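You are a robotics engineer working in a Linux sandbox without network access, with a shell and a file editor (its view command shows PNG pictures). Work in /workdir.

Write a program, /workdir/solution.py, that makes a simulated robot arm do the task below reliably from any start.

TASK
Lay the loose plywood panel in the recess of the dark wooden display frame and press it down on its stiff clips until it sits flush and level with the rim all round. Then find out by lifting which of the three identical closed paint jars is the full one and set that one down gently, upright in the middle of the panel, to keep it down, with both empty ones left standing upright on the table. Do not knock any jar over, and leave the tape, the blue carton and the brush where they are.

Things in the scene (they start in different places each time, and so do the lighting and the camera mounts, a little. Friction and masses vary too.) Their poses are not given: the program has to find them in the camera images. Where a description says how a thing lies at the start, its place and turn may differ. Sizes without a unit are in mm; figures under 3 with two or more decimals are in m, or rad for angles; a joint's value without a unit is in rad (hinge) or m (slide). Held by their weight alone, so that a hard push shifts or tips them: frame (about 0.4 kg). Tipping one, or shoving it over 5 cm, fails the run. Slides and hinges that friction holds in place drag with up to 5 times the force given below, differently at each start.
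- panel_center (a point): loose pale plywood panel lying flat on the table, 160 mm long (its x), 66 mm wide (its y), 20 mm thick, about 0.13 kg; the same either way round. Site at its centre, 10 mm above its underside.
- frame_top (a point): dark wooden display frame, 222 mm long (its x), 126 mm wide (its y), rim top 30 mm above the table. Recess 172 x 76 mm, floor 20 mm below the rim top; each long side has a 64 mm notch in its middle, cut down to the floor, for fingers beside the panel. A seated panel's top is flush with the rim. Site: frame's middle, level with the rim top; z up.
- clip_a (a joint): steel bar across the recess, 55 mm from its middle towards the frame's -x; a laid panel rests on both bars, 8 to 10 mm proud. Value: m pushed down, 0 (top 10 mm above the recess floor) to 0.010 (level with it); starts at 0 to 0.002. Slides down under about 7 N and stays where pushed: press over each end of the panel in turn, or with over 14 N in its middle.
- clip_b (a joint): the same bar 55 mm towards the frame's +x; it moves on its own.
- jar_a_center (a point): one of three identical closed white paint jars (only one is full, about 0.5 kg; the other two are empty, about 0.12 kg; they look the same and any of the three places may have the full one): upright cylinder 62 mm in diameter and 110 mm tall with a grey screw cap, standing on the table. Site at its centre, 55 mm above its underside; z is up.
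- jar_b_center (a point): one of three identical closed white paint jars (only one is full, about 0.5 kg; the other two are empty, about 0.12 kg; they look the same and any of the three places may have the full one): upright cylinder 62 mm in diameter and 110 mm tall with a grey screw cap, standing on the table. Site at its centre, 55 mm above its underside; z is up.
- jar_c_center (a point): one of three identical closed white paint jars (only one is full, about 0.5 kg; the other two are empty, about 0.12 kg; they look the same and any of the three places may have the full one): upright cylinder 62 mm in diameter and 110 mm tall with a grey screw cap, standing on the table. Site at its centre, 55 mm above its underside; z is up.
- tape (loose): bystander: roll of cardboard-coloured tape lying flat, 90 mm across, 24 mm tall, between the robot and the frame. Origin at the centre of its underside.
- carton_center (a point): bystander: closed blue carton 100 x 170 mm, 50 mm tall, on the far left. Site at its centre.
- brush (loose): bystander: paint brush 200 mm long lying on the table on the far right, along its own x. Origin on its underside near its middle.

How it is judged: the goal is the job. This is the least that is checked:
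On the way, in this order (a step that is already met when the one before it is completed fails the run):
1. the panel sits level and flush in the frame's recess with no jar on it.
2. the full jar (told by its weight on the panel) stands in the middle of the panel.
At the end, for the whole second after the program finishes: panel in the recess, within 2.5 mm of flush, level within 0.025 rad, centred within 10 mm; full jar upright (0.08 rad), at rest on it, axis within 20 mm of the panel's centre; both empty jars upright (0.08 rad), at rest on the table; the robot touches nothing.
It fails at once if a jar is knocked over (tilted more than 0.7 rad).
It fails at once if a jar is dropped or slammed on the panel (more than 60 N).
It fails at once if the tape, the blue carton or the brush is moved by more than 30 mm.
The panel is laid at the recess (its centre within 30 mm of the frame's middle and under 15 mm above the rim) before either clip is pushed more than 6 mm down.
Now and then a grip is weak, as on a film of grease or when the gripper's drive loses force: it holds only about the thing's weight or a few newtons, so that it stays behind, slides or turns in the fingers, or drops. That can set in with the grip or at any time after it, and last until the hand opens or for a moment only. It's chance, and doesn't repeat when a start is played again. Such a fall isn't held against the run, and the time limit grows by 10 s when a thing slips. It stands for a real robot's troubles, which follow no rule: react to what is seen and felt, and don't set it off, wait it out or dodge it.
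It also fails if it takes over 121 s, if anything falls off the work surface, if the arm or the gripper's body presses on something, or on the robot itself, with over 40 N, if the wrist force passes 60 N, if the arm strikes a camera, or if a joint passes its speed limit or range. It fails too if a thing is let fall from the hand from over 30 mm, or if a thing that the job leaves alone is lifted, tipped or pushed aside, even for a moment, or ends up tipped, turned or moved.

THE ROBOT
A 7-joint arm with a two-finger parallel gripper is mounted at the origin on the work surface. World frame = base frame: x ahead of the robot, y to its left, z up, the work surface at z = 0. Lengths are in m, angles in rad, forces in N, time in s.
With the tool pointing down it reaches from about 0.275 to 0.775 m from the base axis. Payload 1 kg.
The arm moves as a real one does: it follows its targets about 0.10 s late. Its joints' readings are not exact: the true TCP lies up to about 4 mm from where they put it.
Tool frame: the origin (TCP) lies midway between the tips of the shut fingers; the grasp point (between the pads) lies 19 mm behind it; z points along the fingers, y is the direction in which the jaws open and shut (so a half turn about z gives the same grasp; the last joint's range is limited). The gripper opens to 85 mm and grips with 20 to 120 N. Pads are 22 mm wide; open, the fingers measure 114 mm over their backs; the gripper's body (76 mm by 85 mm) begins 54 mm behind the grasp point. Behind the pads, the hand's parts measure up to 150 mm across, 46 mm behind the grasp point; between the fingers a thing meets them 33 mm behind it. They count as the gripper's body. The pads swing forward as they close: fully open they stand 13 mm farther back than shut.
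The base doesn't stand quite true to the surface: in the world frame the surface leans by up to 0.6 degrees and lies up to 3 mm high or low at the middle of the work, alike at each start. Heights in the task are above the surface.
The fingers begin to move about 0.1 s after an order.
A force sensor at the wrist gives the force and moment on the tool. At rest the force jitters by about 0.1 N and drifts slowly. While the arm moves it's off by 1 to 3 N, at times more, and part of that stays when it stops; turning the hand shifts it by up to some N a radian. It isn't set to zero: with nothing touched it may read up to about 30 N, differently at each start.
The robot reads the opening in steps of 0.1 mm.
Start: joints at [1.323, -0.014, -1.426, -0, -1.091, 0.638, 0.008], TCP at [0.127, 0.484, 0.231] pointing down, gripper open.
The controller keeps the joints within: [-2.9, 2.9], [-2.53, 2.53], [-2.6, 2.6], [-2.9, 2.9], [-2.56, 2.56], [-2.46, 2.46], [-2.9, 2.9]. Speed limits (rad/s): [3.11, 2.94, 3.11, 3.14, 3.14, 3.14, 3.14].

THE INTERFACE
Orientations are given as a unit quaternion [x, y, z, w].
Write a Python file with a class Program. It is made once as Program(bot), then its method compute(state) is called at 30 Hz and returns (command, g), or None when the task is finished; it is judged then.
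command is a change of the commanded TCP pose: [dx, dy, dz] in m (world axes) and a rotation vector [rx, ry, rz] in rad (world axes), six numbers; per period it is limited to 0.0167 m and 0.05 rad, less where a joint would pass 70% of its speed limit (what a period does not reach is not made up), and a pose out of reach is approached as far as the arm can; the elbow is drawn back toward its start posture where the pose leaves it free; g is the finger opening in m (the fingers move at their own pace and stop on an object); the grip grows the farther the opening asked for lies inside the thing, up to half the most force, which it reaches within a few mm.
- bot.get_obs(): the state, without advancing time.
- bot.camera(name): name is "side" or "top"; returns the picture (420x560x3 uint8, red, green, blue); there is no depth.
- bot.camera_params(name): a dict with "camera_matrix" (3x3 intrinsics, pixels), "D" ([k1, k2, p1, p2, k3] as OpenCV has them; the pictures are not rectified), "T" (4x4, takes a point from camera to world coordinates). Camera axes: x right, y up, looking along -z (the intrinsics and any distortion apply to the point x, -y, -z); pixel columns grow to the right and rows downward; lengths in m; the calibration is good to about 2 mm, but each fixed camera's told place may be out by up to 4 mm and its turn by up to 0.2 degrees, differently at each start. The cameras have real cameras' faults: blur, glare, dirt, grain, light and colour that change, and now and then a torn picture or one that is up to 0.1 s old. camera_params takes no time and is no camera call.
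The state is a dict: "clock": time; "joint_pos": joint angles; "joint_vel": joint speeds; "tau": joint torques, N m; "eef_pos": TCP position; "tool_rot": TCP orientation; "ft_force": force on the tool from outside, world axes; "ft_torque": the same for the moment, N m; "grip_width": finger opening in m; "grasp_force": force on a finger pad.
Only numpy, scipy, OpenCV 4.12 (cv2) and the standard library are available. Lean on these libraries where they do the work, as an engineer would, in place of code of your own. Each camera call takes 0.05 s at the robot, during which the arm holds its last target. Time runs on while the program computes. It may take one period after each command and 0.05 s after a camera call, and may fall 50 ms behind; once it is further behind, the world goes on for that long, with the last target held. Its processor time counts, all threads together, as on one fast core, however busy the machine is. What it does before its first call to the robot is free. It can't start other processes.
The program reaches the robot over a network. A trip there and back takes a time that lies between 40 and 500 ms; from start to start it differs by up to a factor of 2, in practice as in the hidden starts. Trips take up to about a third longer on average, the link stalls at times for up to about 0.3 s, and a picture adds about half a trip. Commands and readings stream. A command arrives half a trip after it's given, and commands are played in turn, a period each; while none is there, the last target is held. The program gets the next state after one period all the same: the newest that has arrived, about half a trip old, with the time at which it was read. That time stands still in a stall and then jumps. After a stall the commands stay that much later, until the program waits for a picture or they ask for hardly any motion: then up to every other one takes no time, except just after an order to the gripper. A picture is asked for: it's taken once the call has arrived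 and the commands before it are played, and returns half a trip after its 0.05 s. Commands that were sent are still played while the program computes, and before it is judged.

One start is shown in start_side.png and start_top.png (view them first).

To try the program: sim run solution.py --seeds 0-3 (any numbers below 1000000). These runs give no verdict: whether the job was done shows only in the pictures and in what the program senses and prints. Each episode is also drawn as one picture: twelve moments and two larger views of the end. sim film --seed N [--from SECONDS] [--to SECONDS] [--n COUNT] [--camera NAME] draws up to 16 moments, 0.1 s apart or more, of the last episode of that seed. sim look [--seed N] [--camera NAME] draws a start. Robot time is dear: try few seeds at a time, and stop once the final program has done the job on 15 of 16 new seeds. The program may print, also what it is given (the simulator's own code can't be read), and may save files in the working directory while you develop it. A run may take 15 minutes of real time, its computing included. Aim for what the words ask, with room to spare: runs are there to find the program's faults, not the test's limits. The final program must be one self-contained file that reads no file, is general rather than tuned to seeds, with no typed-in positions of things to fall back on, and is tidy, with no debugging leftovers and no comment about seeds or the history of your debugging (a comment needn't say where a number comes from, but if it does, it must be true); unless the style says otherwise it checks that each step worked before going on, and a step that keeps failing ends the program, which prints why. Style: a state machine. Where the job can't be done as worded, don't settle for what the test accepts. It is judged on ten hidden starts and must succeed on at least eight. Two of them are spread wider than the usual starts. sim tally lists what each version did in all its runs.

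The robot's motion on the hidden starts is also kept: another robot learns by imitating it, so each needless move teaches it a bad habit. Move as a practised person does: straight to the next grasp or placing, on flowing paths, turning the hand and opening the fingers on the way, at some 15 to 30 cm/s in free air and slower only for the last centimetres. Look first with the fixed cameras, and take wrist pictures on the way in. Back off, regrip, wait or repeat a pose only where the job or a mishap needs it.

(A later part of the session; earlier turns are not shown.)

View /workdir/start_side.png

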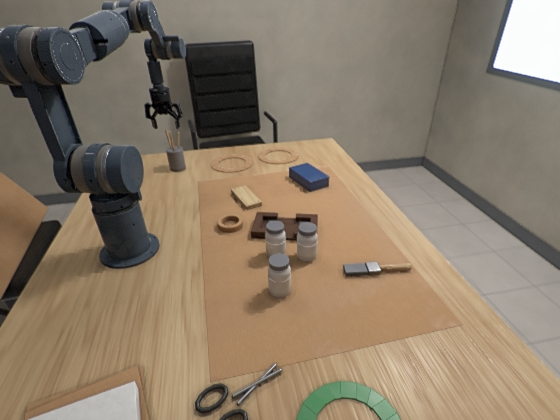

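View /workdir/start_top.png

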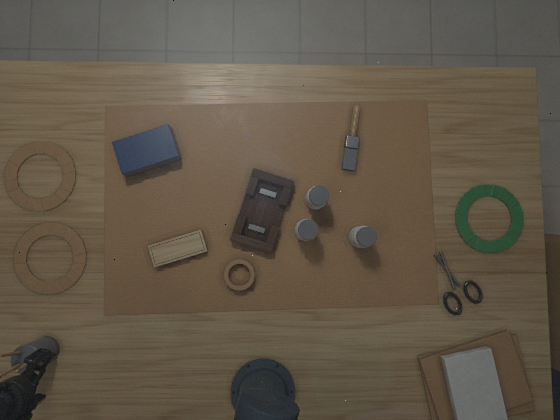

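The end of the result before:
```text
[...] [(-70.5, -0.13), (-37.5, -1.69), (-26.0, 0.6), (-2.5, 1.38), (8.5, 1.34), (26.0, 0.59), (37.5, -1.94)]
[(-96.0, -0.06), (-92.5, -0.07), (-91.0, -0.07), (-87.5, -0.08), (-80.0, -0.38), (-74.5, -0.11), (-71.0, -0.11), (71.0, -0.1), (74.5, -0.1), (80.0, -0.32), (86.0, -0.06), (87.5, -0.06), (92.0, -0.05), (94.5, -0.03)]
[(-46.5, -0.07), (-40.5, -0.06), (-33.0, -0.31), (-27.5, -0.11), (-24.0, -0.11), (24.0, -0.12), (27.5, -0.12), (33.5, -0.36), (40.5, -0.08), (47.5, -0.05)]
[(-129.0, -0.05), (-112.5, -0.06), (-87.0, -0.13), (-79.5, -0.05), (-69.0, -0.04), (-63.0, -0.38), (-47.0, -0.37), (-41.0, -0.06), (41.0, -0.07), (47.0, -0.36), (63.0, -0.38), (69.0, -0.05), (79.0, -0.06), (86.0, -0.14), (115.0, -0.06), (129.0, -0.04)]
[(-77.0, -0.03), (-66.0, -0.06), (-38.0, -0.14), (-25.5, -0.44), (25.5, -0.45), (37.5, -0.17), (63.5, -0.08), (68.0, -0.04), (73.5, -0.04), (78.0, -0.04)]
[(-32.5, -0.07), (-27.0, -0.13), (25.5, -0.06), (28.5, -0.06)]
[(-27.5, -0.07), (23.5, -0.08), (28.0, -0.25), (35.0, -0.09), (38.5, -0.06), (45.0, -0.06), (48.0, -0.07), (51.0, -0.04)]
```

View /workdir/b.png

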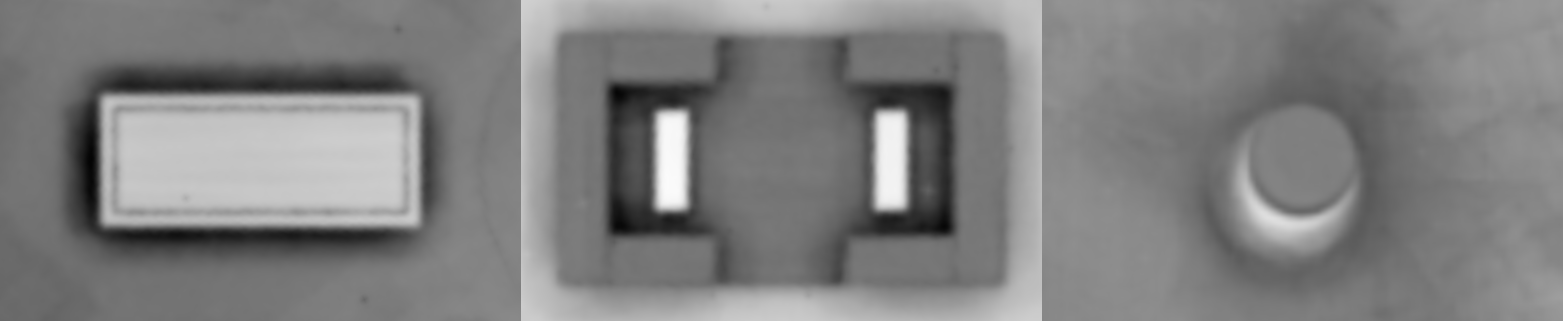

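```bash
cd /workdir; mkdir -p log; cat > mot.py <<'E'
# ---------------------------------------------------------------- motion

PERIOD = 1 / 30
SPEED, ACCELERATION, TURN_RATE = 0.28, 0.8, 1.1
OPEN = 0.085


def tool_rotation(yaw):
    """The tool pointing down, with its x axis at this yaw."""
    return Rotation.from_euler("xz", (np.pi, yaw))


def rounded(corners, radius):
    """Closely spaced points along a polyline whose corners are rounded off."""
    corners = [np.asarray(c, float) for c in corners]
    corners = [c for i, c in enumerate(corners) if i == 0 or np.linalg.norm(c - corners[i - 1]) > 1e-6]
    t = np.linspace(0, 1, 16)[:, None]
    points = [corners[0]]
    for before, corner, after in zip(corners, corners[1:], corners[2:]):
        a, b = (corner + (p - corner) * min(0.5, radius / np.linalg.norm(p - corner)) for p in (before, after))
        points.extend((1 - t) ** 2 * a + 2 * t * (1 - t) * corner + t ** 2 * b)
    points = np.array(points + [corners[-1]])
    length = np.r_[0, np.cumsum(np.linalg.norm(np.diff(points, axis=0), axis=1))]
    s = np.linspace(0, length[-1], int(length[-1] / 0.001) + 3)
    return s, np.column_stack([np.interp(s, length, column) for column in points.T])


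def trajectory(corners, yaws, speed=SPEED, radius=0.05, end_speed=None):
    """Rows (x, y, z, yaw), one per period, along the rounded polyline."""
    s, points = rounded(corners, radius)
    ds = max(s[1], 1e-9)
    across = np.r_[0, np.cumsum(np.linalg.norm(np.diff(points[:, :2], axis=0), axis=1))]
    u = across / across[-1] if across[-1] > 0.02 else np.linspace(0, 1, len(s))
    yaw = yaws[0] + (yaws[1] - yaws[0]) * u * u * (3 - 2 * u)
    bend = np.linalg.norm(np.gradient(np.gradient(points, ds, axis=0), ds, axis=0), axis=1)
    v = np.minimum(speed, TURN_RATE / (abs(np.gradient(yaw, ds)) + 1e-9))
    v = np.minimum(v, np.sqrt(2 * ACCELERATION / (ndimage.uniform_filter1d(bend, 7) + 1e-6)))
    if end_speed:
        v[s > s[-1] - 0.012] = v[s > s[-1] - 0.012].clip(max=end_speed)
    v[0] = v[-1] = 0
    gain = 2 * ACCELERATION * s
    v = np.sqrt(np.minimum(np.minimum.accumulate(v ** 2 - gain) + gain,
                           np.minimum.accumulate((v ** 2 + gain)[::-1])[::-1] - gain).clip(0))
    time = np.r_[0, np.cumsum(2 * ds / (v[1:] + v[:-1] + 1e-6))]
    ticks = np.linspace(0, time[-1], int(time[-1] / PERIOD) + 2)[1:]
    return np.column_stack([np.interp(ticks, time, column) for column in (*points.T, yaw)])
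E
cat > e1.py <<'E'
import pickle,time
class Program:
    def __init__(s,bot):
        s.bot=bot;s.g=OPEN;s.gen=None;s.log=[];s.pics=[];s.tag=''
    def compute(s,st):
        s.st=st
        if s.gen is None:
            s.pos=np.array(st['eef_pos']);R=Rotation.from_quat(st['tool_rot']);m=R.as_matrix();s.yaw=np.arctan2(m[1,0],m[0,0]);s.rot=R;s.gen=s.run()
        p0=s.pos.copy()
        try: next(s.gen)
        except StopIteration:
            pickle.dump((s.log,s.pics,{n:s.bot.camera_params(n) for n in('top','side')}),open('/workdir/log/e1_%d.pkl'%(s.pn[0]*1e4),'wb'));return None
        R=tool_rotation(s.yaw);d=(R*s.rot.inv()).as_rotvec();s.rot=R
        s.log.append((s.tag,s.pos.copy(),s.yaw,s.g,st))
        return np.r_[s.pos-p0,d],s.g
    def move(s,cs,yaw=None,**k):
        for r in trajectory([s.pos]+cs,(s.yaw,s.yaw if yaw is None else yaw),**k):
            s.pos=r[:3].copy();s.yaw=r[3];yield
    def wait(s,t):
        for _ in range(int(t*30)): yield
    def pic(s):
        yield from s.wait(.3)
        s.pics.append((s.tag,s.pos.copy(),s.yaw,s.bot.camera('top'),s.bot.camera('side'),s.bot.get_obs()))
    def down(s,v,F,zmin):
        yield from s.wait(.8)
        f0=s.st['ft_force'][2]
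        while s.pos[2]>zmin and s.st['ft_force'][2]-f0<F:
            s.pos=s.pos-(0,0,v/30);yield
        yield from s.wait(.8)
    def run(s):
        b=s.bot
        top=View(b.camera_params('top'),[b.camera('top')]);side=View(b.camera_params('side'),[b.camera('side')])
        p=find_panel(top)[0];f=find_frame(top)[0];J=find_jars(top,side);s.pn=p
        print(p,f,J[:3])
        fy=wrap(f[2]);py=fy+wrap(p[2]-fy)
        s.tag='topanel'
        yield from s.move([(*p[:2],.12),(*p[:2],.003)],py,end_speed=.06)
        yield from s.wait(.5)
        s.tag='grip';s.g=.055
        yield from s.wait(1.2)
        s.tag='touch';yield from s.down(.005,5,-.01)
        s.tag='lift'
        yield from s.move([(*p[:2],.07)],fy)
        yield from s.pic()
        for dy in(.14,.07):
            yield from s.move([(f[0],f[1]+dy,.06)]);yield from s.pic()
        yield from s.move([(*f[:2],.045)]);yield from s.pic()
        s.tag='lay';yield from s.down(.015,3,.01)
        s.tag='open';s.g=OPEN;yield from s.wait(.8)
        yield from s.move([(*f[:2],.06)]);s.g=0;yield from s.pic()
        for sg in(-1,1):
            q=f[:2]+sg*.052*unit(fy)
            s.tag='toend';yield from s.move([(*q,.048)])
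            s.tag='press%d'%sg;yield from s.down(.005,38,.015)
            s.tag='up';yield from s.move([(*q,.055)])
        yield from s.pic()
        j=J[0][0];s.g=OPEN
        s.tag='tojar';yield from s.move([(*s.pos[:2],.16),(*j,.16),(*j,.066)],end_speed=.06)
        yield from s.pic()
        s.tag='jgrip';s.g=.05;yield from s.wait(1.5)
        s.tag='jlift';yield from s.move([(*j,.081)],speed=.06);yield from s.wait(1.5);yield from s.pic()
        s.tag='jdown';yield from s.down(.015,3,.06)
        s.tag='jopen';s.g=OPEN;yield from s.wait(1.2)
E
cat vis.py mot.py e1.py > exp.py; sim run exp.py --seeds 0-1; ls log pics
```

```text
seed 0: ran (51.63 s, 0.48 s of it while the program computed)
  peaks (forces smoothed over 0.04 s; joint_speed as a share of its limit): {'wrist_N': 48.68, 'joint_speed': 0.34}
  printed:
    [0.47943003 0.42288034 2.01812904] [ 0.66801274 -0.04335478  2.80375326] [(array([ 0.665, -0.213]), np.float32(0.6196873)), (array([ 0.53645464, -0.44217558]), np.float32(0.60955006)), (array([ 0.34448183, -0.25619149]), np.float32(0.5746987))]
seed 1: ran (44.11 s, 0.43 s of it while the program computed)
  peaks (forces smoothed over 0.04 s; joint_speed as a share of its limit): {'wrist_N': 49.45, 'joint_speed': 0.33}
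  printed:
    [0.46028497 0.39308895 3.08795328] [0.49951888 0.0669221  0.31405444] [(array([ 0.65268321, -0.07387452]), np.float32(0.52781636)), (array([ 0.47172266, -0.11724219]), np.float32(0.5127125)), (array([ 0.39586878, -0.26212217]), np.float32(0.49720335))]
seed 0 drawn, picture: /workdir/pics/film_18_0.png
seed 1 drawn, picture: /workdir/pics/film_18_1.png
2 run
log:
e1_4602.pkl
e1_4794.pkl

pics:
film_18_0.png
film_18_1.png
```

```bash
cd /workdir; cat > a1.py <<'E'
import pickle,glob,cv2,numpy as np
np.set_printoptions(precision=2,suppress=True,linewidth=170)
rows=[]
for f in sorted(glob.glob('log/e1*')):
    L,P,par=pickle.load(open(f,'rb'))
    rows.append(np.hstack([cv2.resize(p[3][90:290,130:330,::-1],None,fx=1.6,fy=1.6) for p in P[:5]]))
    rows.append(np.hstack([cv2.resize(p[4][130:280,220:370,::-1],(320,320)) for p in P[:5]]))
    if '4602' in f:
      for i,(tag,pos,yaw,g,st) in enumerate(L):
        if i%5==0: print(tag,round(st['clock'],2),pos*1e3,(st['eef_pos']-pos)*1e3,st['ft_force'],round(st['grip_width']*1e3,1),round(st['grasp_force'],1))
cv2.imwrite('a.png',np.vstack(rows))
E
python3 a1.py
```

View /workdir/a.png

View /workdir/pics/film_18_1.png

```text
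topanel 0.0 [127.01 483.24 230.48] [-0.61  0.17  0.2 ] [ 0.99 -6.18 -2.82] 85.4 0.0
topanel 1.3 [141.03 479.45 225.83] [-14.63   3.95   4.85] [ 0.99 -6.38 -2.82] 85.4 0.0
topanel 1.46 [175.47 470.13 214.41] [-49.08  13.27  16.26] [ 1.11 -6.01 -2.77] 85.4 0.0
topanel 1.63 [217.11 458.87 200.61] [-81.35  22.48  28.07] [-0.51 -4.97 -3.24] 85.0 0.0
topanel 1.8 [251.25 449.63 189.29] [-84.32  23.08  31.15] [-0.74 -4.93 -0.86] 85.0 0.0
topanel 1.97 [281.85 441.35 179.15] [-72.35  19.89  29.46] [ 0.6  -4.85 -2.23] 85.0 0.0
topanel 2.13 [311.67 433.29 169.26] [-66.3   17.72  26.67] [-1.11 -4.46 -3.08] 85.0 0.0
topanel 2.3 [342.78 424.87 158.95] [-67.81  15.86  23.75] [ 1.55 -5.94 -2.68] 85.0 0.0
topanel 2.47 [378.43 415.23 147.13] [-74.14  17.26  25.22] [-0.2  -7.12 -2.88] 85.0 0.0
topanel 2.63 [420.89 403.75 132.76] [-85.88  20.97  29.82] [-0.34 -6.24 -1.96] 85.0 0.0
topanel 2.8 [453.46 394.94 103.27] [-83.42  21.72  48.12] [-1.69 -6.64 -0.82] 85.0 0.0
topanel 2.97 [460.28 393.09  57.95] [-48.68  12.53  79.82] [-2.55 -6.21 -2.47] 85.0 0.0
topanel 3.13 [460.28 393.09  24.29] [-11.54   2.59  90.03] [-1.82 -6.59 -0.94] 85.0 0.0
topanel 3.3 [460.28 393.09  10.7 ] [ 3.13  1.24 63.07] [-0.65 -5.42 -2.97] 85.0 0.0
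topanel 3.47 [460.28 393.09   3.  ] [-0.14 -1.56 27.93] [-1.55 -6.07 -3.48] 85.0 0.0
topanel 3.63 [460.28 393.09   3.  ] [ 0.11 -0.87 10.06] [-0.92 -6.1  -3.7 ] 85.0 0.0
topanel 3.8 [460.28 393.09   3.  ] [0.88 0.95 3.06] [-0.65 -6.04 -3.  ] 85.0 0.0
topanel 3.97 [460.28 393.09   3.  ] [0.18 0.49 1.01] [-1.09 -5.99 -2.97] 85.0 0.0
grip 4.13 [460.28 393.09   3.  ] [0.32 0.55 1.  ] [-1.28 -6.01 -2.87] 85.0 0.0
grip 4.3 [460.28 393.09   3.  ] [0.42 0.66 1.02] [-1.51 -5.92 -2.71] 85.0 0.0
grip 4.47 [460.28 393.09   3.  ] [0.36 0.44 0.49] [-1.35 -6.36 -2.56] 69.3 0.2
grip 4.63 [460.28 393.09   3.  ] [0.78 0.77 0.91] [-2.9  -7.27 27.07] 64.3 68.8
grip 4.8 [460.28 393.09   3.  ] [0.78 0.77 0.9 ] [-2.9  -7.21 27.24] 64.3 68.8
grip 4.97 [460.28 393.09   3.  ] [0.76 0.78 0.9 ] [-3.24 -7.47 26.99] 64.3 68.8
grip 5.13 [460.28 393.09   3.  ] [0.78 0.77 0.91] [-2.87 -7.34 27.19] 64.3 68.8
touch 5.3 [460.28 393.09   3.  ] [0.77 0.77 0.9 ] [-3.01 -7.6  27.11] 64.3 68.8
touch 5.47 [460.28 393.09   3.  ] [0.78 0.78 0.91] [-3.24 -7.33 27.18] 64.3 68.8
touch 5.63 [460.28 393.09   3.  ] [0.78 0.78 0.91] [-2.84 -7.37 27.19] 64.3 68.8
touch 5.8 [460.28 393.09   3.  ] [0.77 0.77 0.9 ] [-3.09 -7.44 27.24] 64.3 68.8
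touch 5.97 [460.28 393.09   3.  ] [0.78 0.78 0.93] [-3.31 -7.25 24.71] 64.3 68.5
touch 6.13 [460.28 393.09   2.17] [0.79 0.77 1.76] [-2.87 -7.26 25.27] 64.3 68.5
touch 6.29 [460.28 393.09   1.33] [0.78 0.77 2.59] [-3.04 -7.23 25.74] 64.3 68.6
touch 6.47 [460.28 393.09   0.5 ] [0.77 0.79 3.41] [-3.94 -7.96 26.73] 64.3 68.6
touch 6.63 [460.28 393.09  -0.33] [0.78 0.78 4.23] [-4.91 -8.79 27.72] 64.3 68.7
touch 6.8 [460.28 393.09  -1.17] [0.78 0.78 5.05] [-5.98 -9.61 28.49] 64.3 68.9
touch 6.97 [460.28 393.09  -1.33] [0.8  0.79 5.19] [ -7.03 -10.55  37.98] 64.3 69.8
touch 7.13 [460.28 393.09  -1.33] [0.8  0.79 5.16] [ -8.7  -11.57  43.32] 64.3 70.5
touch 7.3 [460.28 393.09  -1.33] [0.8  0.8  5.16] [ -9.9  -12.46  44.74] 64.3 70.8
touch 7.47 [460.28 393.09  -1.33] [0.81 0.81 5.16] [ -9.71 -12.54  45.19] 64.3 70.8
touch 7.63 [460.28 393.09  -1.33] [0.81 0.82 5.16] [ -9.77 -12.18  44.92] 64.3 70.8
lift 7.8 [460.28 393.09   9.34] [ 0.81  0.8  -5.51] [ -9.77 -12.29  45.25] 64.3 70.8
lift 7.97 [460.28 393.09  34.33] [  0.8    0.79 -30.51] [ -8.89 -11.88  44.57] 64.3 70.7
lift 8.13 [460.28 393.09  59.33] [  0.24   0.34 -55.23] [-0.44 -5.28 -4.36] 64.3 66.0
lift 8.3 [460.28 393.09  70.  ] [ -3.56  -2.98 -50.64] [-2.47 -4.82 -3.23] 64.3 66.1
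lift 8.47 [460.28 393.09  70.  ] [ -1.91  -1.55 -23.89] [-0.39 -6.43 -4.86] 64.3 66.1
lift 8.62 [460.42 392.44  69.97] [-0.78  0.18 -6.83] [-0.27 -5.97 -3.79] 64.3 66.1
lift 9.62 [463.56 377.54  69.16] [-3.09 15.8   1.43] [-0.69 -6.26 -4.15] 64.3 66.1
lift 9.78 [471.28 340.93  67.2 ] [-10.84  52.37   3.58] [-0.49 -6.6  -4.28] 64.3 66.1
lift 9.95 [480.86 295.46  64.76] [-17.03  89.88   8.73] [-0.96 -5.02 -4.18] 64.3 66.1
lift 10.12 [490.42 250.11  62.32] [-20.52 100.17   7.3 ] [-0.34 -6.7  -3.18] 64.3 66.1
lift 10.28 [497.24 217.72  60.58] [-17.93  86.26   6.56] [ 0.96 -7.78 -3.57] 64.3 66.1
lift 10.45 [499.52 206.92  60.  ] [-10.44  51.46   5.03] [-0.75 -6.55 -2.31] 64.3 66.1
lift 10.62 [499.52 206.92  60.  ] [-2.95 14.29  2.98] [ 0.48 -7.37 -4.95] 64.3 66.1
lift 10.78 [499.52 206.27  60.  ] [0.5  0.51 1.72] [-0.55 -6.11 -4.45] 64.3 66.1
lift 11.78 [499.52 191.37  60.  ] [-0.04 15.76  1.1 ] [-0.48 -6.2  -4.14] 64.3 66.1
lift 11.94 [499.52 158.1   60.  ] [-0.04 49.06  1.  ] [-0.47 -6.52 -3.75] 64.3 66.1
lift 12.11 [499.52 138.68  60.  ] [-0.41 60.08 -1.76] [-0.21 -4.76 -5.38] 64.3 66.1
lift 12.28 [499.52 136.92  60.  ] [-0.47 29.3  -1.2 ] [-0.44 -5.99 -4.62] 64.3 66.1
lift 12.43 [499.52 136.92  60.  ] [-0.46  4.56 -0.48] [-0.55 -7.98 -3.96] 64.3 66.1
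lift 13.43 [499.52 130.    58.52] [0.14 7.08 1.7 ] [-0.71 -6.03 -4.02] 64.3 66.1
lift 13.6 [499.52 101.92  52.5 ] [ 0.12 35.34  8.1 ] [-0.72 -6.29 -3.97] 64.3 66.1
lift 13.77 [499.52  73.84  46.48] [ 0.28 61.49 14.38] [-0.4  -5.26 -3.67] 64.3 66.1
lift 13.93 [499.52  66.92  45.  ] [ 0.35 44.17 10.43] [-0.86 -5.52 -3.66] 64.3 66.1
lift 14.09 [499.52  66.92  45.  ] [-0.87 12.57  3.21] [-0.42 -7.21 -3.79] 64.3 66.1
lay 15.09 [499.52  66.92  45.  ] [0.2  0.23 0.76] [-0.75 -6.42 -3.88] 64.3 66.1
lay 15.25 [499.52  66.92  45.  ] [0.25 0.25 0.76] [-0.74 -6.16 -4.29] 64.3 66.1
lay 15.43 [499.52  66.92  45.  ] [0.33 0.25 0.77] [-0.56 -6.49 -3.97] 64.3 66.1
lay 15.59 [499.52  66.92  45.  ] [0.24 0.24 0.55] [-0.83 -6.36 -4.26] 64.3 66.1
lay 15.76 [499.52  66.92  45.  ] [0.19 0.23 0.39] [-0.79 -6.25 -4.28] 64.3 66.1
lay 15.93 [499.52  66.92  43.5 ] [0.31 0.48 1.89] [-0.86 -6.19 -4.35] 64.3 66.1
lay 16.09 [499.52  66.92  41.  ] [0.48 0.55 4.46] [-1.14 -6.55 -4.48] 64.3 66.1
lay 16.26 [499.52  66.92  38.5 ] [0.72 0.58 6.82] [-0.7  -6.35 -4.  ] 64.3 66.1
lay 16.43 [499.52  66.92  36.  ] [0.31 0.52 8.08] [-0.64 -6.57 -4.24] 64.3 66.1
lay 16.59 [499.52  66.92  33.5 ] [0.97 0.61 8.75] [-0.82 -6.25 -4.  ] 64.3 66.1
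lay 16.76 [499.52  66.92  31.  ] [0.28 0.52 7.03] [-0.9  -6.38 -3.95] 64.3 66.1
lay 16.93 [499.52  66.92  28.5 ] [0.03 0.48 6.25] [-0.46 -6.41 -3.94] 64.3 66.1
lay 17.09 [499.52  66.92  27.5 ] [0.1  0.47 5.51] [-5.2  -8.04 18.55] 64.3 68.7
lay 17.26 [499.52  66.92  27.5 ] [0.13 0.48 5.31] [-11.21  -9.73  37.75] 64.3 70.8
lay 17.43 [499.52  66.92  27.5 ] [0.89 0.61 5.26] [-10.6   -8.21  41.01] 64.3 71.2
lay 17.59 [499.52  66.92  27.5 ] [0.97 0.63 5.28] [-10.43  -8.    40.87] 64.3 71.2
lay 17.76 [499.52  66.92  27.5 ] [1.07 0.65 5.29] [-10.35  -7.98  40.27] 64.3 71.1
open 17.93 [499.52  66.92  27.5 ] [1.16 0.66 5.29] [-10.41  -8.06  39.86] 64.3 71.0
open 18.09 [499.52  66.92  27.5 ] [1.24 0.66 5.3 ] [-10.04  -8.28  39.5 ] 64.3 71.0
open 18.26 [499.52  66.92  27.5 ] [2.28 0.61 2.84] [ 0.42 -6.09 -2.23] 75.7 0.0
open 18.43 [499.52  66.92  27.5 ] [0.12 0.28 0.18] [-0.78 -6.35 -2.57] 84.9 0.0
open 18.59 [499.52  66.92  27.5 ] [0.1  0.28 0.17] [-0.72 -6.32 -2.68] 84.9 0.0
open 18.76 [499.52  66.92  37.12] [ 0.1   0.29 -9.44] [-0.68 -6.68 -2.69] 84.9 0.0
open 18.93 [499.52  66.92  56.52] [  0.11   0.29 -28.85] [-0.56 -6.33 -2.68] 84.9 0.0
open 19.09 [499.52  66.92  60.  ] [ -2.91  -0.13 -31.1 ] [-0.89 -6.59 -4.25] 84.9 0.0
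open 19.26 [499.52  66.92  60.  ] [-1.68  0.04 -9.34] [-0.04 -7.46 -2.73] 84.9 0.0
toend 20.24 [496.03  65.79  59.15] [4.82 1.59 3.06] [-0.58 -6.52 -2.89] 0.0 0.0
toend 20.41 [474.79  58.89  54.  ] [25.41  8.41  7.61] [-0.6  -6.41 -3.  ] 0.0 0.0
toend 20.57 [453.55  51.99  48.85] [42.9  14.78 10.15] [-0.44 -6.88 -2.78] 0.0 0.0
press-1 20.74 [450.06  50.86  48.  ] [28.   11.22  4.38] [-0.48 -6.65 -2.88] 0.0 0.0
press-1 20.9 [450.06  50.86  48.  ] [ 2.83  3.34 -1.21] [-2.18 -8.53 -3.55] 0.0 0.0
press-1 21.07 [450.06  50.86  48.  ] [-2.31  0.73 -1.14] [-0.63 -6.49 -2.27] 0.0 0.0
press-1 21.24 [450.06  50.86  48.  ] [-1.95  0.37 -1.17] [-0.38 -6.52 -2.74] 0.0 0.0
press-1 21.41 [450.06  50.86  48.  ] [-1.87  0.13 -1.17] [-0.5  -6.36 -3.01] 0.0 0.0
press-1 21.57 [450.06  50.86  47.5 ] [-1.75  0.04 -0.56] [-0.95 -6.48 -2.89] 0.0 0.0
press-1 21.74 [450.06  50.86  46.67] [-0.81  0.13  1.42] [-1.01 -6.6  -2.71] 0.0 0.0
press-1 21.9 [450.06  50.86  45.83] [-0.56  0.13  2.53] [-0.78 -6.3  -2.69] 0.0 0.0
press-1 22.07 [450.06  50.86  45.  ] [0.52 0.28 3.47] [-0.57 -6.39 -2.73] 0.0 0.0
press-1 22.24 [450.06  50.86  44.17] [1.58 0.4  4.38] [-0.53 -6.34 -2.74] 0.0 0.0
press-1 22.41 [450.06  50.86  43.33] [2.42 0.52 5.28] [-0.85 -6.34 -2.92] 0.0 0.0
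press-1 22.57 [450.06  50.86  42.5 ] [2.53 0.52 5.51] [-0.49 -5.89 -2.4 ] 0.0 0.0
press-1 22.74 [450.06  50.86  41.67] [1.17 0.35 3.78] [-0.49 -6.53  3.07] -0.0 2.9
press-1 22.91 [450.06  50.86  40.83] [1.25 0.37 4.28] [-2.96 -6.13 12.38] -0.0 7.3
press-1 23.07 [450.06  50.86  40.  ] [1.32 0.39 4.97] [-4.81 -6.17 18.42] -0.0 10.2
press-1 23.24 [450.06  50.86  39.17] [1.39 0.37 5.64] [-6.53 -7.11 24.23] -0.0 13.1
press-1 23.41 [450.06  50.86  38.33] [1.47 0.37 6.28] [-8.3  -8.52 29.13] -0.0 15.6
press-1 23.57 [450.06  50.86  37.5 ] [1.56 0.34 6.84] [ -8.99 -10.7   33.85] -0.0 18.0
press-1 23.74 [450.06  50.86  37.33] [1.7  0.11 6.59] [ -9.34 -12.23  37.52] -0.0 20.1
press-1 23.91 [450.06  50.86  37.33] [ 1.82 -0.03  6.22] [ -9.54 -14.3   41.06] -0.0 22.0
press-1 24.07 [450.06  50.86  37.33] [ 1.86 -0.12  6.05] [ -9.88 -14.6   41.91] -0.0 22.4
press-1 24.24 [450.06  50.86  37.33] [ 1.95 -0.12  6.01] [ -9.54 -15.09  41.43] -0.0 22.2
press-1 24.41 [450.06  50.86  37.33] [ 1.96 -0.13  6.  ] [ -9.52 -15.12  41.6 ] -0.0 22.4
up 24.57 [450.06  50.86  48.01] [ 1.96 -0.12 -4.71] [ -9.69 -15.44  41.71] -0.0 22.4
toend 24.74 [450.68  51.06  54.96] [  1.36  -0.33 -11.65] [ -9.33 -15.41  42.1 ] -0.0 22.5
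toend 24.91 [464.79  55.64  53.96] [-12.91  -4.86  -9.96] [ 0.07 -9.68  7.52] -0.0 5.7
toend 25.07 [499.52  66.92  51.5 ] [-51.02 -16.51  -1.81] [-0.78 -6.54 -2.23] 0.0 0.0
toend 25.24 [534.24  78.2   49.04] [-74.53 -25.43   6.74] [-1.68 -7.5  -1.76] 0.0 0.0
toend 25.41 [548.36  82.79  48.04] [-57.44 -20.14   6.4 ] [-0.74 -6.68 -2.36] 0.0 0.0
press1 25.57 [548.98  82.99  48.  ] [-19.3   -7.93   3.12] [-0.53 -6.11 -2.54] 0.0 0.0
press1 25.74 [548.98  82.99  48.  ] [-0.8  -1.85  1.03] [ 0.01 -6.86 -3.31] 0.0 0.0
press1 25.91 [548.98  82.99  48.  ] [ 0.19 -0.65  0.75] [-0.57 -6.39 -2.78] 0.0 0.0
press1 26.07 [548.98  82.99  48.  ] [ 0.1  -0.14  0.75] [-0.37 -6.49 -2.57] 0.0 0.0
press1 26.24 [548.98  82.99  48.  ] [0.07 0.12 0.74] [-0.44 -6.5  -2.87] 0.0 0.0
press1 26.41 [548.98  82.99  47.17] [0.05 0.21 1.57] [-0.71 -6.47 -2.83] 0.0 0.0
press1 26.57 [548.98  82.99  46.33] [0.04 0.23 2.41] [-0.69 -6.55 -2.72] 0.0 0.0
press1 26.74 [548.98  82.99  45.5 ] [0.04 0.23 3.24] [-0.56 -6.66 -2.99] 0.0 0.0
press1 26.91 [548.98  82.99  44.67] [0.62 0.33 3.47] [-0.74 -6.58 -2.44] 0.0 0.0
press1 27.07 [548.98  82.99  43.83] [0.68 0.34 2.98] [-0.64 -6.07 -2.85] 0.0 0.0
press1 27.24 [548.98  82.99  43.  ] [0.62 0.33 2.95] [-0.69 -6.21 -2.54] 0.0 0.0
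press1 27.41 [548.98  82.99  42.17] [0.77 0.36 3.14] [-1.06 -6.23 -1.71] 0.0 0.4
press1 27.57 [548.98  82.99  41.33] [0.84 0.37 3.66] [-2.21 -6.29  4.  ] 0.0 3.3
press1 27.74 [548.98  82.99  40.5 ] [0.88 0.37 4.29] [-3.7  -6.59  9.87] -0.0 6.0
press1 27.91 [548.98  82.99  39.67] [0.94 0.37 4.96] [-4.96 -6.56 15.25] -0.0 8.7
press1 28.07 [548.98  82.99  38.83] [1.01 0.39 5.65] [-6.   -7.09 20.81] -0.0 11.4
press1 28.24 [548.98  82.99  38.  ] [1.07 0.36 6.23] [-6.67 -9.17 24.34] -0.0 13.3
press1 28.41 [548.98  82.99  37.17] [1.2  0.35 6.67] [ -6.19 -12.9   26.83] -0.0 15.0
press1 28.57 [548.98  82.99  36.33] [1.57 0.4  7.04] [ -5.13 -13.18  28.01] -0.0 15.5
press1 28.74 [548.98  82.99  35.5 ] [1.66 0.39 7.65] [ -6.31 -13.82  33.72] -0.0 18.3
press1 28.91 [548.98  82.99  35.17] [1.81 0.39 7.73] [ -6.39 -16.29  37.56] -0.0 20.4
press1 29.07 [548.98  82.99  35.17] [2.03 0.43 7.47] [ -6.55 -15.89  40.97] -0.0 22.0
press1 29.23 [548.98  82.99  35.17] [2.16 0.44 7.29] [ -6.15 -17.33  42.66] -0.0 22.9
press1 29.41 [548.98  82.99  35.17] [2.16 0.43 7.29] [ -6.65 -16.99  42.58] -0.0 22.9
press1 29.57 [548.98  82.99  35.17] [2.17 0.43 7.29] [ -6.62 -17.19  42.85] -0.0 22.9
up 29.74 [548.98  82.99  41.52] [2.16 0.42 0.91] [ -6.88 -17.17  42.48] -0.0 22.9
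up 29.91 [548.98  82.99  54.39] [  2.18   0.42 -11.93] [ -6.82 -17.32  42.65] -0.0 22.9
up 30.07 [548.98  82.99  55.  ] [  2.1    0.42 -12.45] [ -3.09 -16.85  34.33] -0.0 19.1
up 30.24 [548.98  82.99  55.  ] [-2.2  -0.11 -7.89] [-1.03 -6.04 -2.81] 0.0 0.0
tojar 31.23 [548.98  82.99  66.04] [  0.12   0.25 -10.44] [-0.8  -6.4  -2.94] 0.0 0.0
tojar 31.4 [548.98  82.99  99.16] [  0.1    0.26 -43.49] [-0.77 -6.35 -2.89] 0.0 0.0
tojar 31.57 [553.25  76.52 141.56] [ -5.73   6.46 -79.76] [-0.48 -6.35 -3.7 ] 18.3 0.0
tojar 31.73 [572.01  48.15 159.58] [-24.11  34.89 -68.22] [-2.2  -7.3  -2.14] 43.3 0.0
tojar 31.9 [597.65   9.36 160.  ] [-45.32  72.49 -22.3 ] [-1.07 -6.28 -2.22] 67.6 0.0
tojar 32.07 [623.3  -29.44 160.  ] [-54.76  89.34   8.13] [-1.32 -5.61 -3.05] 84.9 0.0
tojar 32.23 [645.39 -62.84 148.83] [-52.21  83.56  21.25] [-2.19 -7.13 -2.96] 84.9 0.0
tojar 32.4 [652.68 -73.87 112.42] [-34.58  55.42  56.08] [-0.46 -6.2  -4.68] 84.9 0.0
tojar 32.57 [652.68 -73.87  83.2 ] [-8.54 19.19 80.17] [ 0.32 -7.53 -1.75] 84.9 0.0
tojar 32.73 [652.68 -73.87  71.7 ] [ 3.47  2.46 61.83] [ 0.09 -7.77 -1.63] 84.9 0.0
tojar 32.9 [652.68 -73.87  66.  ] [-0.48  2.17 25.47] [-0.54 -5.28 -3.07] 84.9 0.0
tojar 33.07 [652.68 -73.87  66.  ] [-0.48  1.78  9.02] [-1.16 -6.19 -2.73] 84.9 0.0
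jgrip 34.05 [652.68 -73.87  66.  ] [0.19 0.32 0.61] [-0.7  -6.6  -2.61] 84.9 0.0
jgrip 34.22 [652.68 -73.87  66.  ] [0.2  0.31 0.62] [-0.8  -6.54 -2.71] 84.9 0.0
jgrip 34.38 [652.68 -73.87  66.  ] [0.2  0.31 0.63] [-0.72 -6.56 -2.57] 81.6 0.0
jgrip 34.55 [652.68 -73.87  66.  ] [0.83 0.17 1.14] [-10.16  -3.03  31.67] 58.9 59.5
jgrip 34.72 [652.68 -73.87  66.  ] [0.98 0.13 1.16] [-6.17 -5.78 37.22] 58.7 58.3
jgrip 34.88 [652.68 -73.87  66.  ] [0.98 0.13 1.15] [-6.43 -5.72 37.64] 58.7 58.3
jgrip 35.05 [652.68 -73.87  66.  ] [0.98 0.13 1.16] [-6.46 -5.95 37.19] 58.7 58.3
jgrip 35.22 [652.68 -73.87  66.  ] [0.98 0.11 1.15] [-6.33 -5.96 37.19] 58.7 58.3
jgrip 35.38 [652.68 -73.87  66.  ] [0.98 0.13 1.16] [-6.39 -5.93 37.31] 58.7 58.3
jlift 35.55 [652.68 -73.87  67.71] [ 0.98  0.13 -0.55] [-6.49 -5.96 37.33] 58.7 58.3
jlift 35.71 [652.68 -73.87  77.41] [  1.     0.14 -10.22] [-6.92 -5.98 34.65] 58.7 58.0
jlift 35.88 [652.68 -73.87  81.  ] [  1.01   0.12 -13.76] [-6.45 -5.64 27.42] 58.7 57.4
jlift 36.05 [652.68 -73.87  81.  ] [ -1.23   0.38 -13.17] [-0.1  -6.35 -9.37] 58.2 65.3
jlift 36.22 [652.68 -73.87  81.  ] [-2.2   0.48 -6.12] [-0.66 -6.25 -9.07] 58.2 65.3
jlift 36.38 [652.68 -73.87  81.  ] [-0.25  0.26 -1.24] [-0.59 -6.68 -7.9 ] 58.2 65.3
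jlift 36.55 [652.68 -73.87  81.  ] [-0.29  0.28 -0.43] [-0.95 -6.35 -8.65] 58.2 65.3
jlift 36.72 [652.68 -73.87  81.  ] [-0.01  0.25  0.22] [-0.8  -6.59 -8.82] 58.2 65.3
jlift 36.88 [652.68 -73.87  81.  ] [0.07 0.23 0.51] [-0.86 -6.62 -8.52] 58.2 65.3
jlift 37.05 [652.68 -73.87  81.  ] [0.07 0.23 0.55] [-0.69 -6.5  -8.43] 58.2 65.3
jlift 37.22 [652.68 -73.87  81.  ] [0.07 0.25 0.59] [-0.64 -6.61 -8.73] 58.2 65.3
jlift 37.38 [652.68 -73.87  81.  ] [0.07 0.24 0.61] [-0.54 -6.46 -8.65] 58.2 65.3
jlift 37.55 [652.68 -73.87  81.  ] [0.07 0.22 0.64] [-0.75 -6.43 -8.44] 58.2 65.3
jdown 38.53 [652.68 -73.87  81.  ] [0.06 0.25 0.66] [-0.7  -6.44 -8.53] 58.2 65.3
jdown 38.7 [652.68 -73.87  81.  ] [0.05 0.24 0.66] [-0.85 -6.48 -8.41] 58.2 65.3
jdown 38.87 [652.68 -73.87  81.  ] [0.05 0.24 0.65] [-0.76 -6.34 -8.77] 58.2 65.3
jdown 39.03 [652.68 -73.87  81.  ] [0.04 0.24 0.65] [-0.8  -6.26 -8.53] 58.2 65.3
jdown 39.2 [652.68 -73.87  81.  ] [0.05 0.23 0.66] [-1.01 -6.59 -8.53] 58.2 65.3
jdown 39.37 [652.68 -73.87  79.  ] [0.05 0.24 2.65] [-0.6  -6.79 -8.44] 58.2 65.3
jdown 39.53 [652.68 -73.87  76.5 ] [0.06 0.25 5.15] [-0.67 -6.6  -8.49] 58.2 65.3
jdown 39.7 [652.68 -73.87  74.  ] [0.05 0.23 7.66] [-0.53 -6.29 -8.44] 58.2 65.3
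jdown 39.87 [652.68 -73.87  71.5 ] [ 1.04  0.15 10.16] [-1.04 -6.79 -8.19] 58.2 65.3
jdown 40.03 [652.68 -73.87  69.  ] [ 1.93  0.36 11.47] [-0.03 -6.88 -8.3 ] 58.2 65.3
jdown 40.19 [652.68 -73.87  66.5 ] [0.6  0.51 8.49] [-0.85 -6.09 -8.77] 58.2 65.3
jdown 40.37 [652.68 -73.87  64.  ] [0.1  0.55 6.52] [-0.87 -6.75 -8.5 ] 58.2 65.3
jdown 40.53 [652.68 -73.87  61.5 ] [0.2  0.55 6.33] [-0.9  -6.27 -8.4 ] 58.2 65.3
jdown 40.7 [652.68 -73.87  61.5 ] [0.89 0.46 6.1 ] [-4.81 -6.01  9.94] 58.2 67.4
jdown 40.87 [652.68 -73.87  61.5 ] [1.6  0.4  5.99] [-7.43 -5.82 21.06] 58.2 68.7
jdown 41.03 [652.68 -73.87  61.5 ] [1.88 0.37 5.98] [-7.14 -6.01 20.78] 58.2 68.7
jdown 41.2 [652.68 -73.87  61.5 ] [1.9  0.36 5.97] [-7.21 -5.55 20.95] 58.2 68.7
jopen 41.37 [652.68 -73.87  61.5 ] [1.92 0.37 5.98] [-7.28 -5.96 20.94] 58.2 68.7
jopen 41.53 [652.68 -73.87  61.5 ] [1.97 0.36 5.97] [-7.52 -5.64 20.59] 58.2 68.7
jopen 41.7 [652.68 -73.87  61.5 ] [1.99 0.34 5.98] [-7.31 -5.69 20.62] 58.2 68.6
jopen 41.87 [652.68 -73.87  61.5 ] [1.27 0.44 1.77] [-0.64 -7.   -2.32] 78.9 0.0
jopen 42.03 [652.68 -73.87  61.5 ] [0.68 0.5  0.69] [-0.45 -6.31 -2.47] 84.9 0.0
jopen 42.2 [652.68 -73.87  61.5 ] [0.68 0.38 0.69] [-0.64 -6.47 -2.56] 84.9 0.0
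jopen 42.37 [652.68 -73.87  61.5 ] [0.68 0.24 0.7 ] [-0.81 -6.32 -2.49] 84.9 0.0
jopen 42.53 [652.68 -73.87  61.5 ] [0.68 0.25 0.7 ] [-0.62 -6.5  -2.76] 84.9 0.0
```

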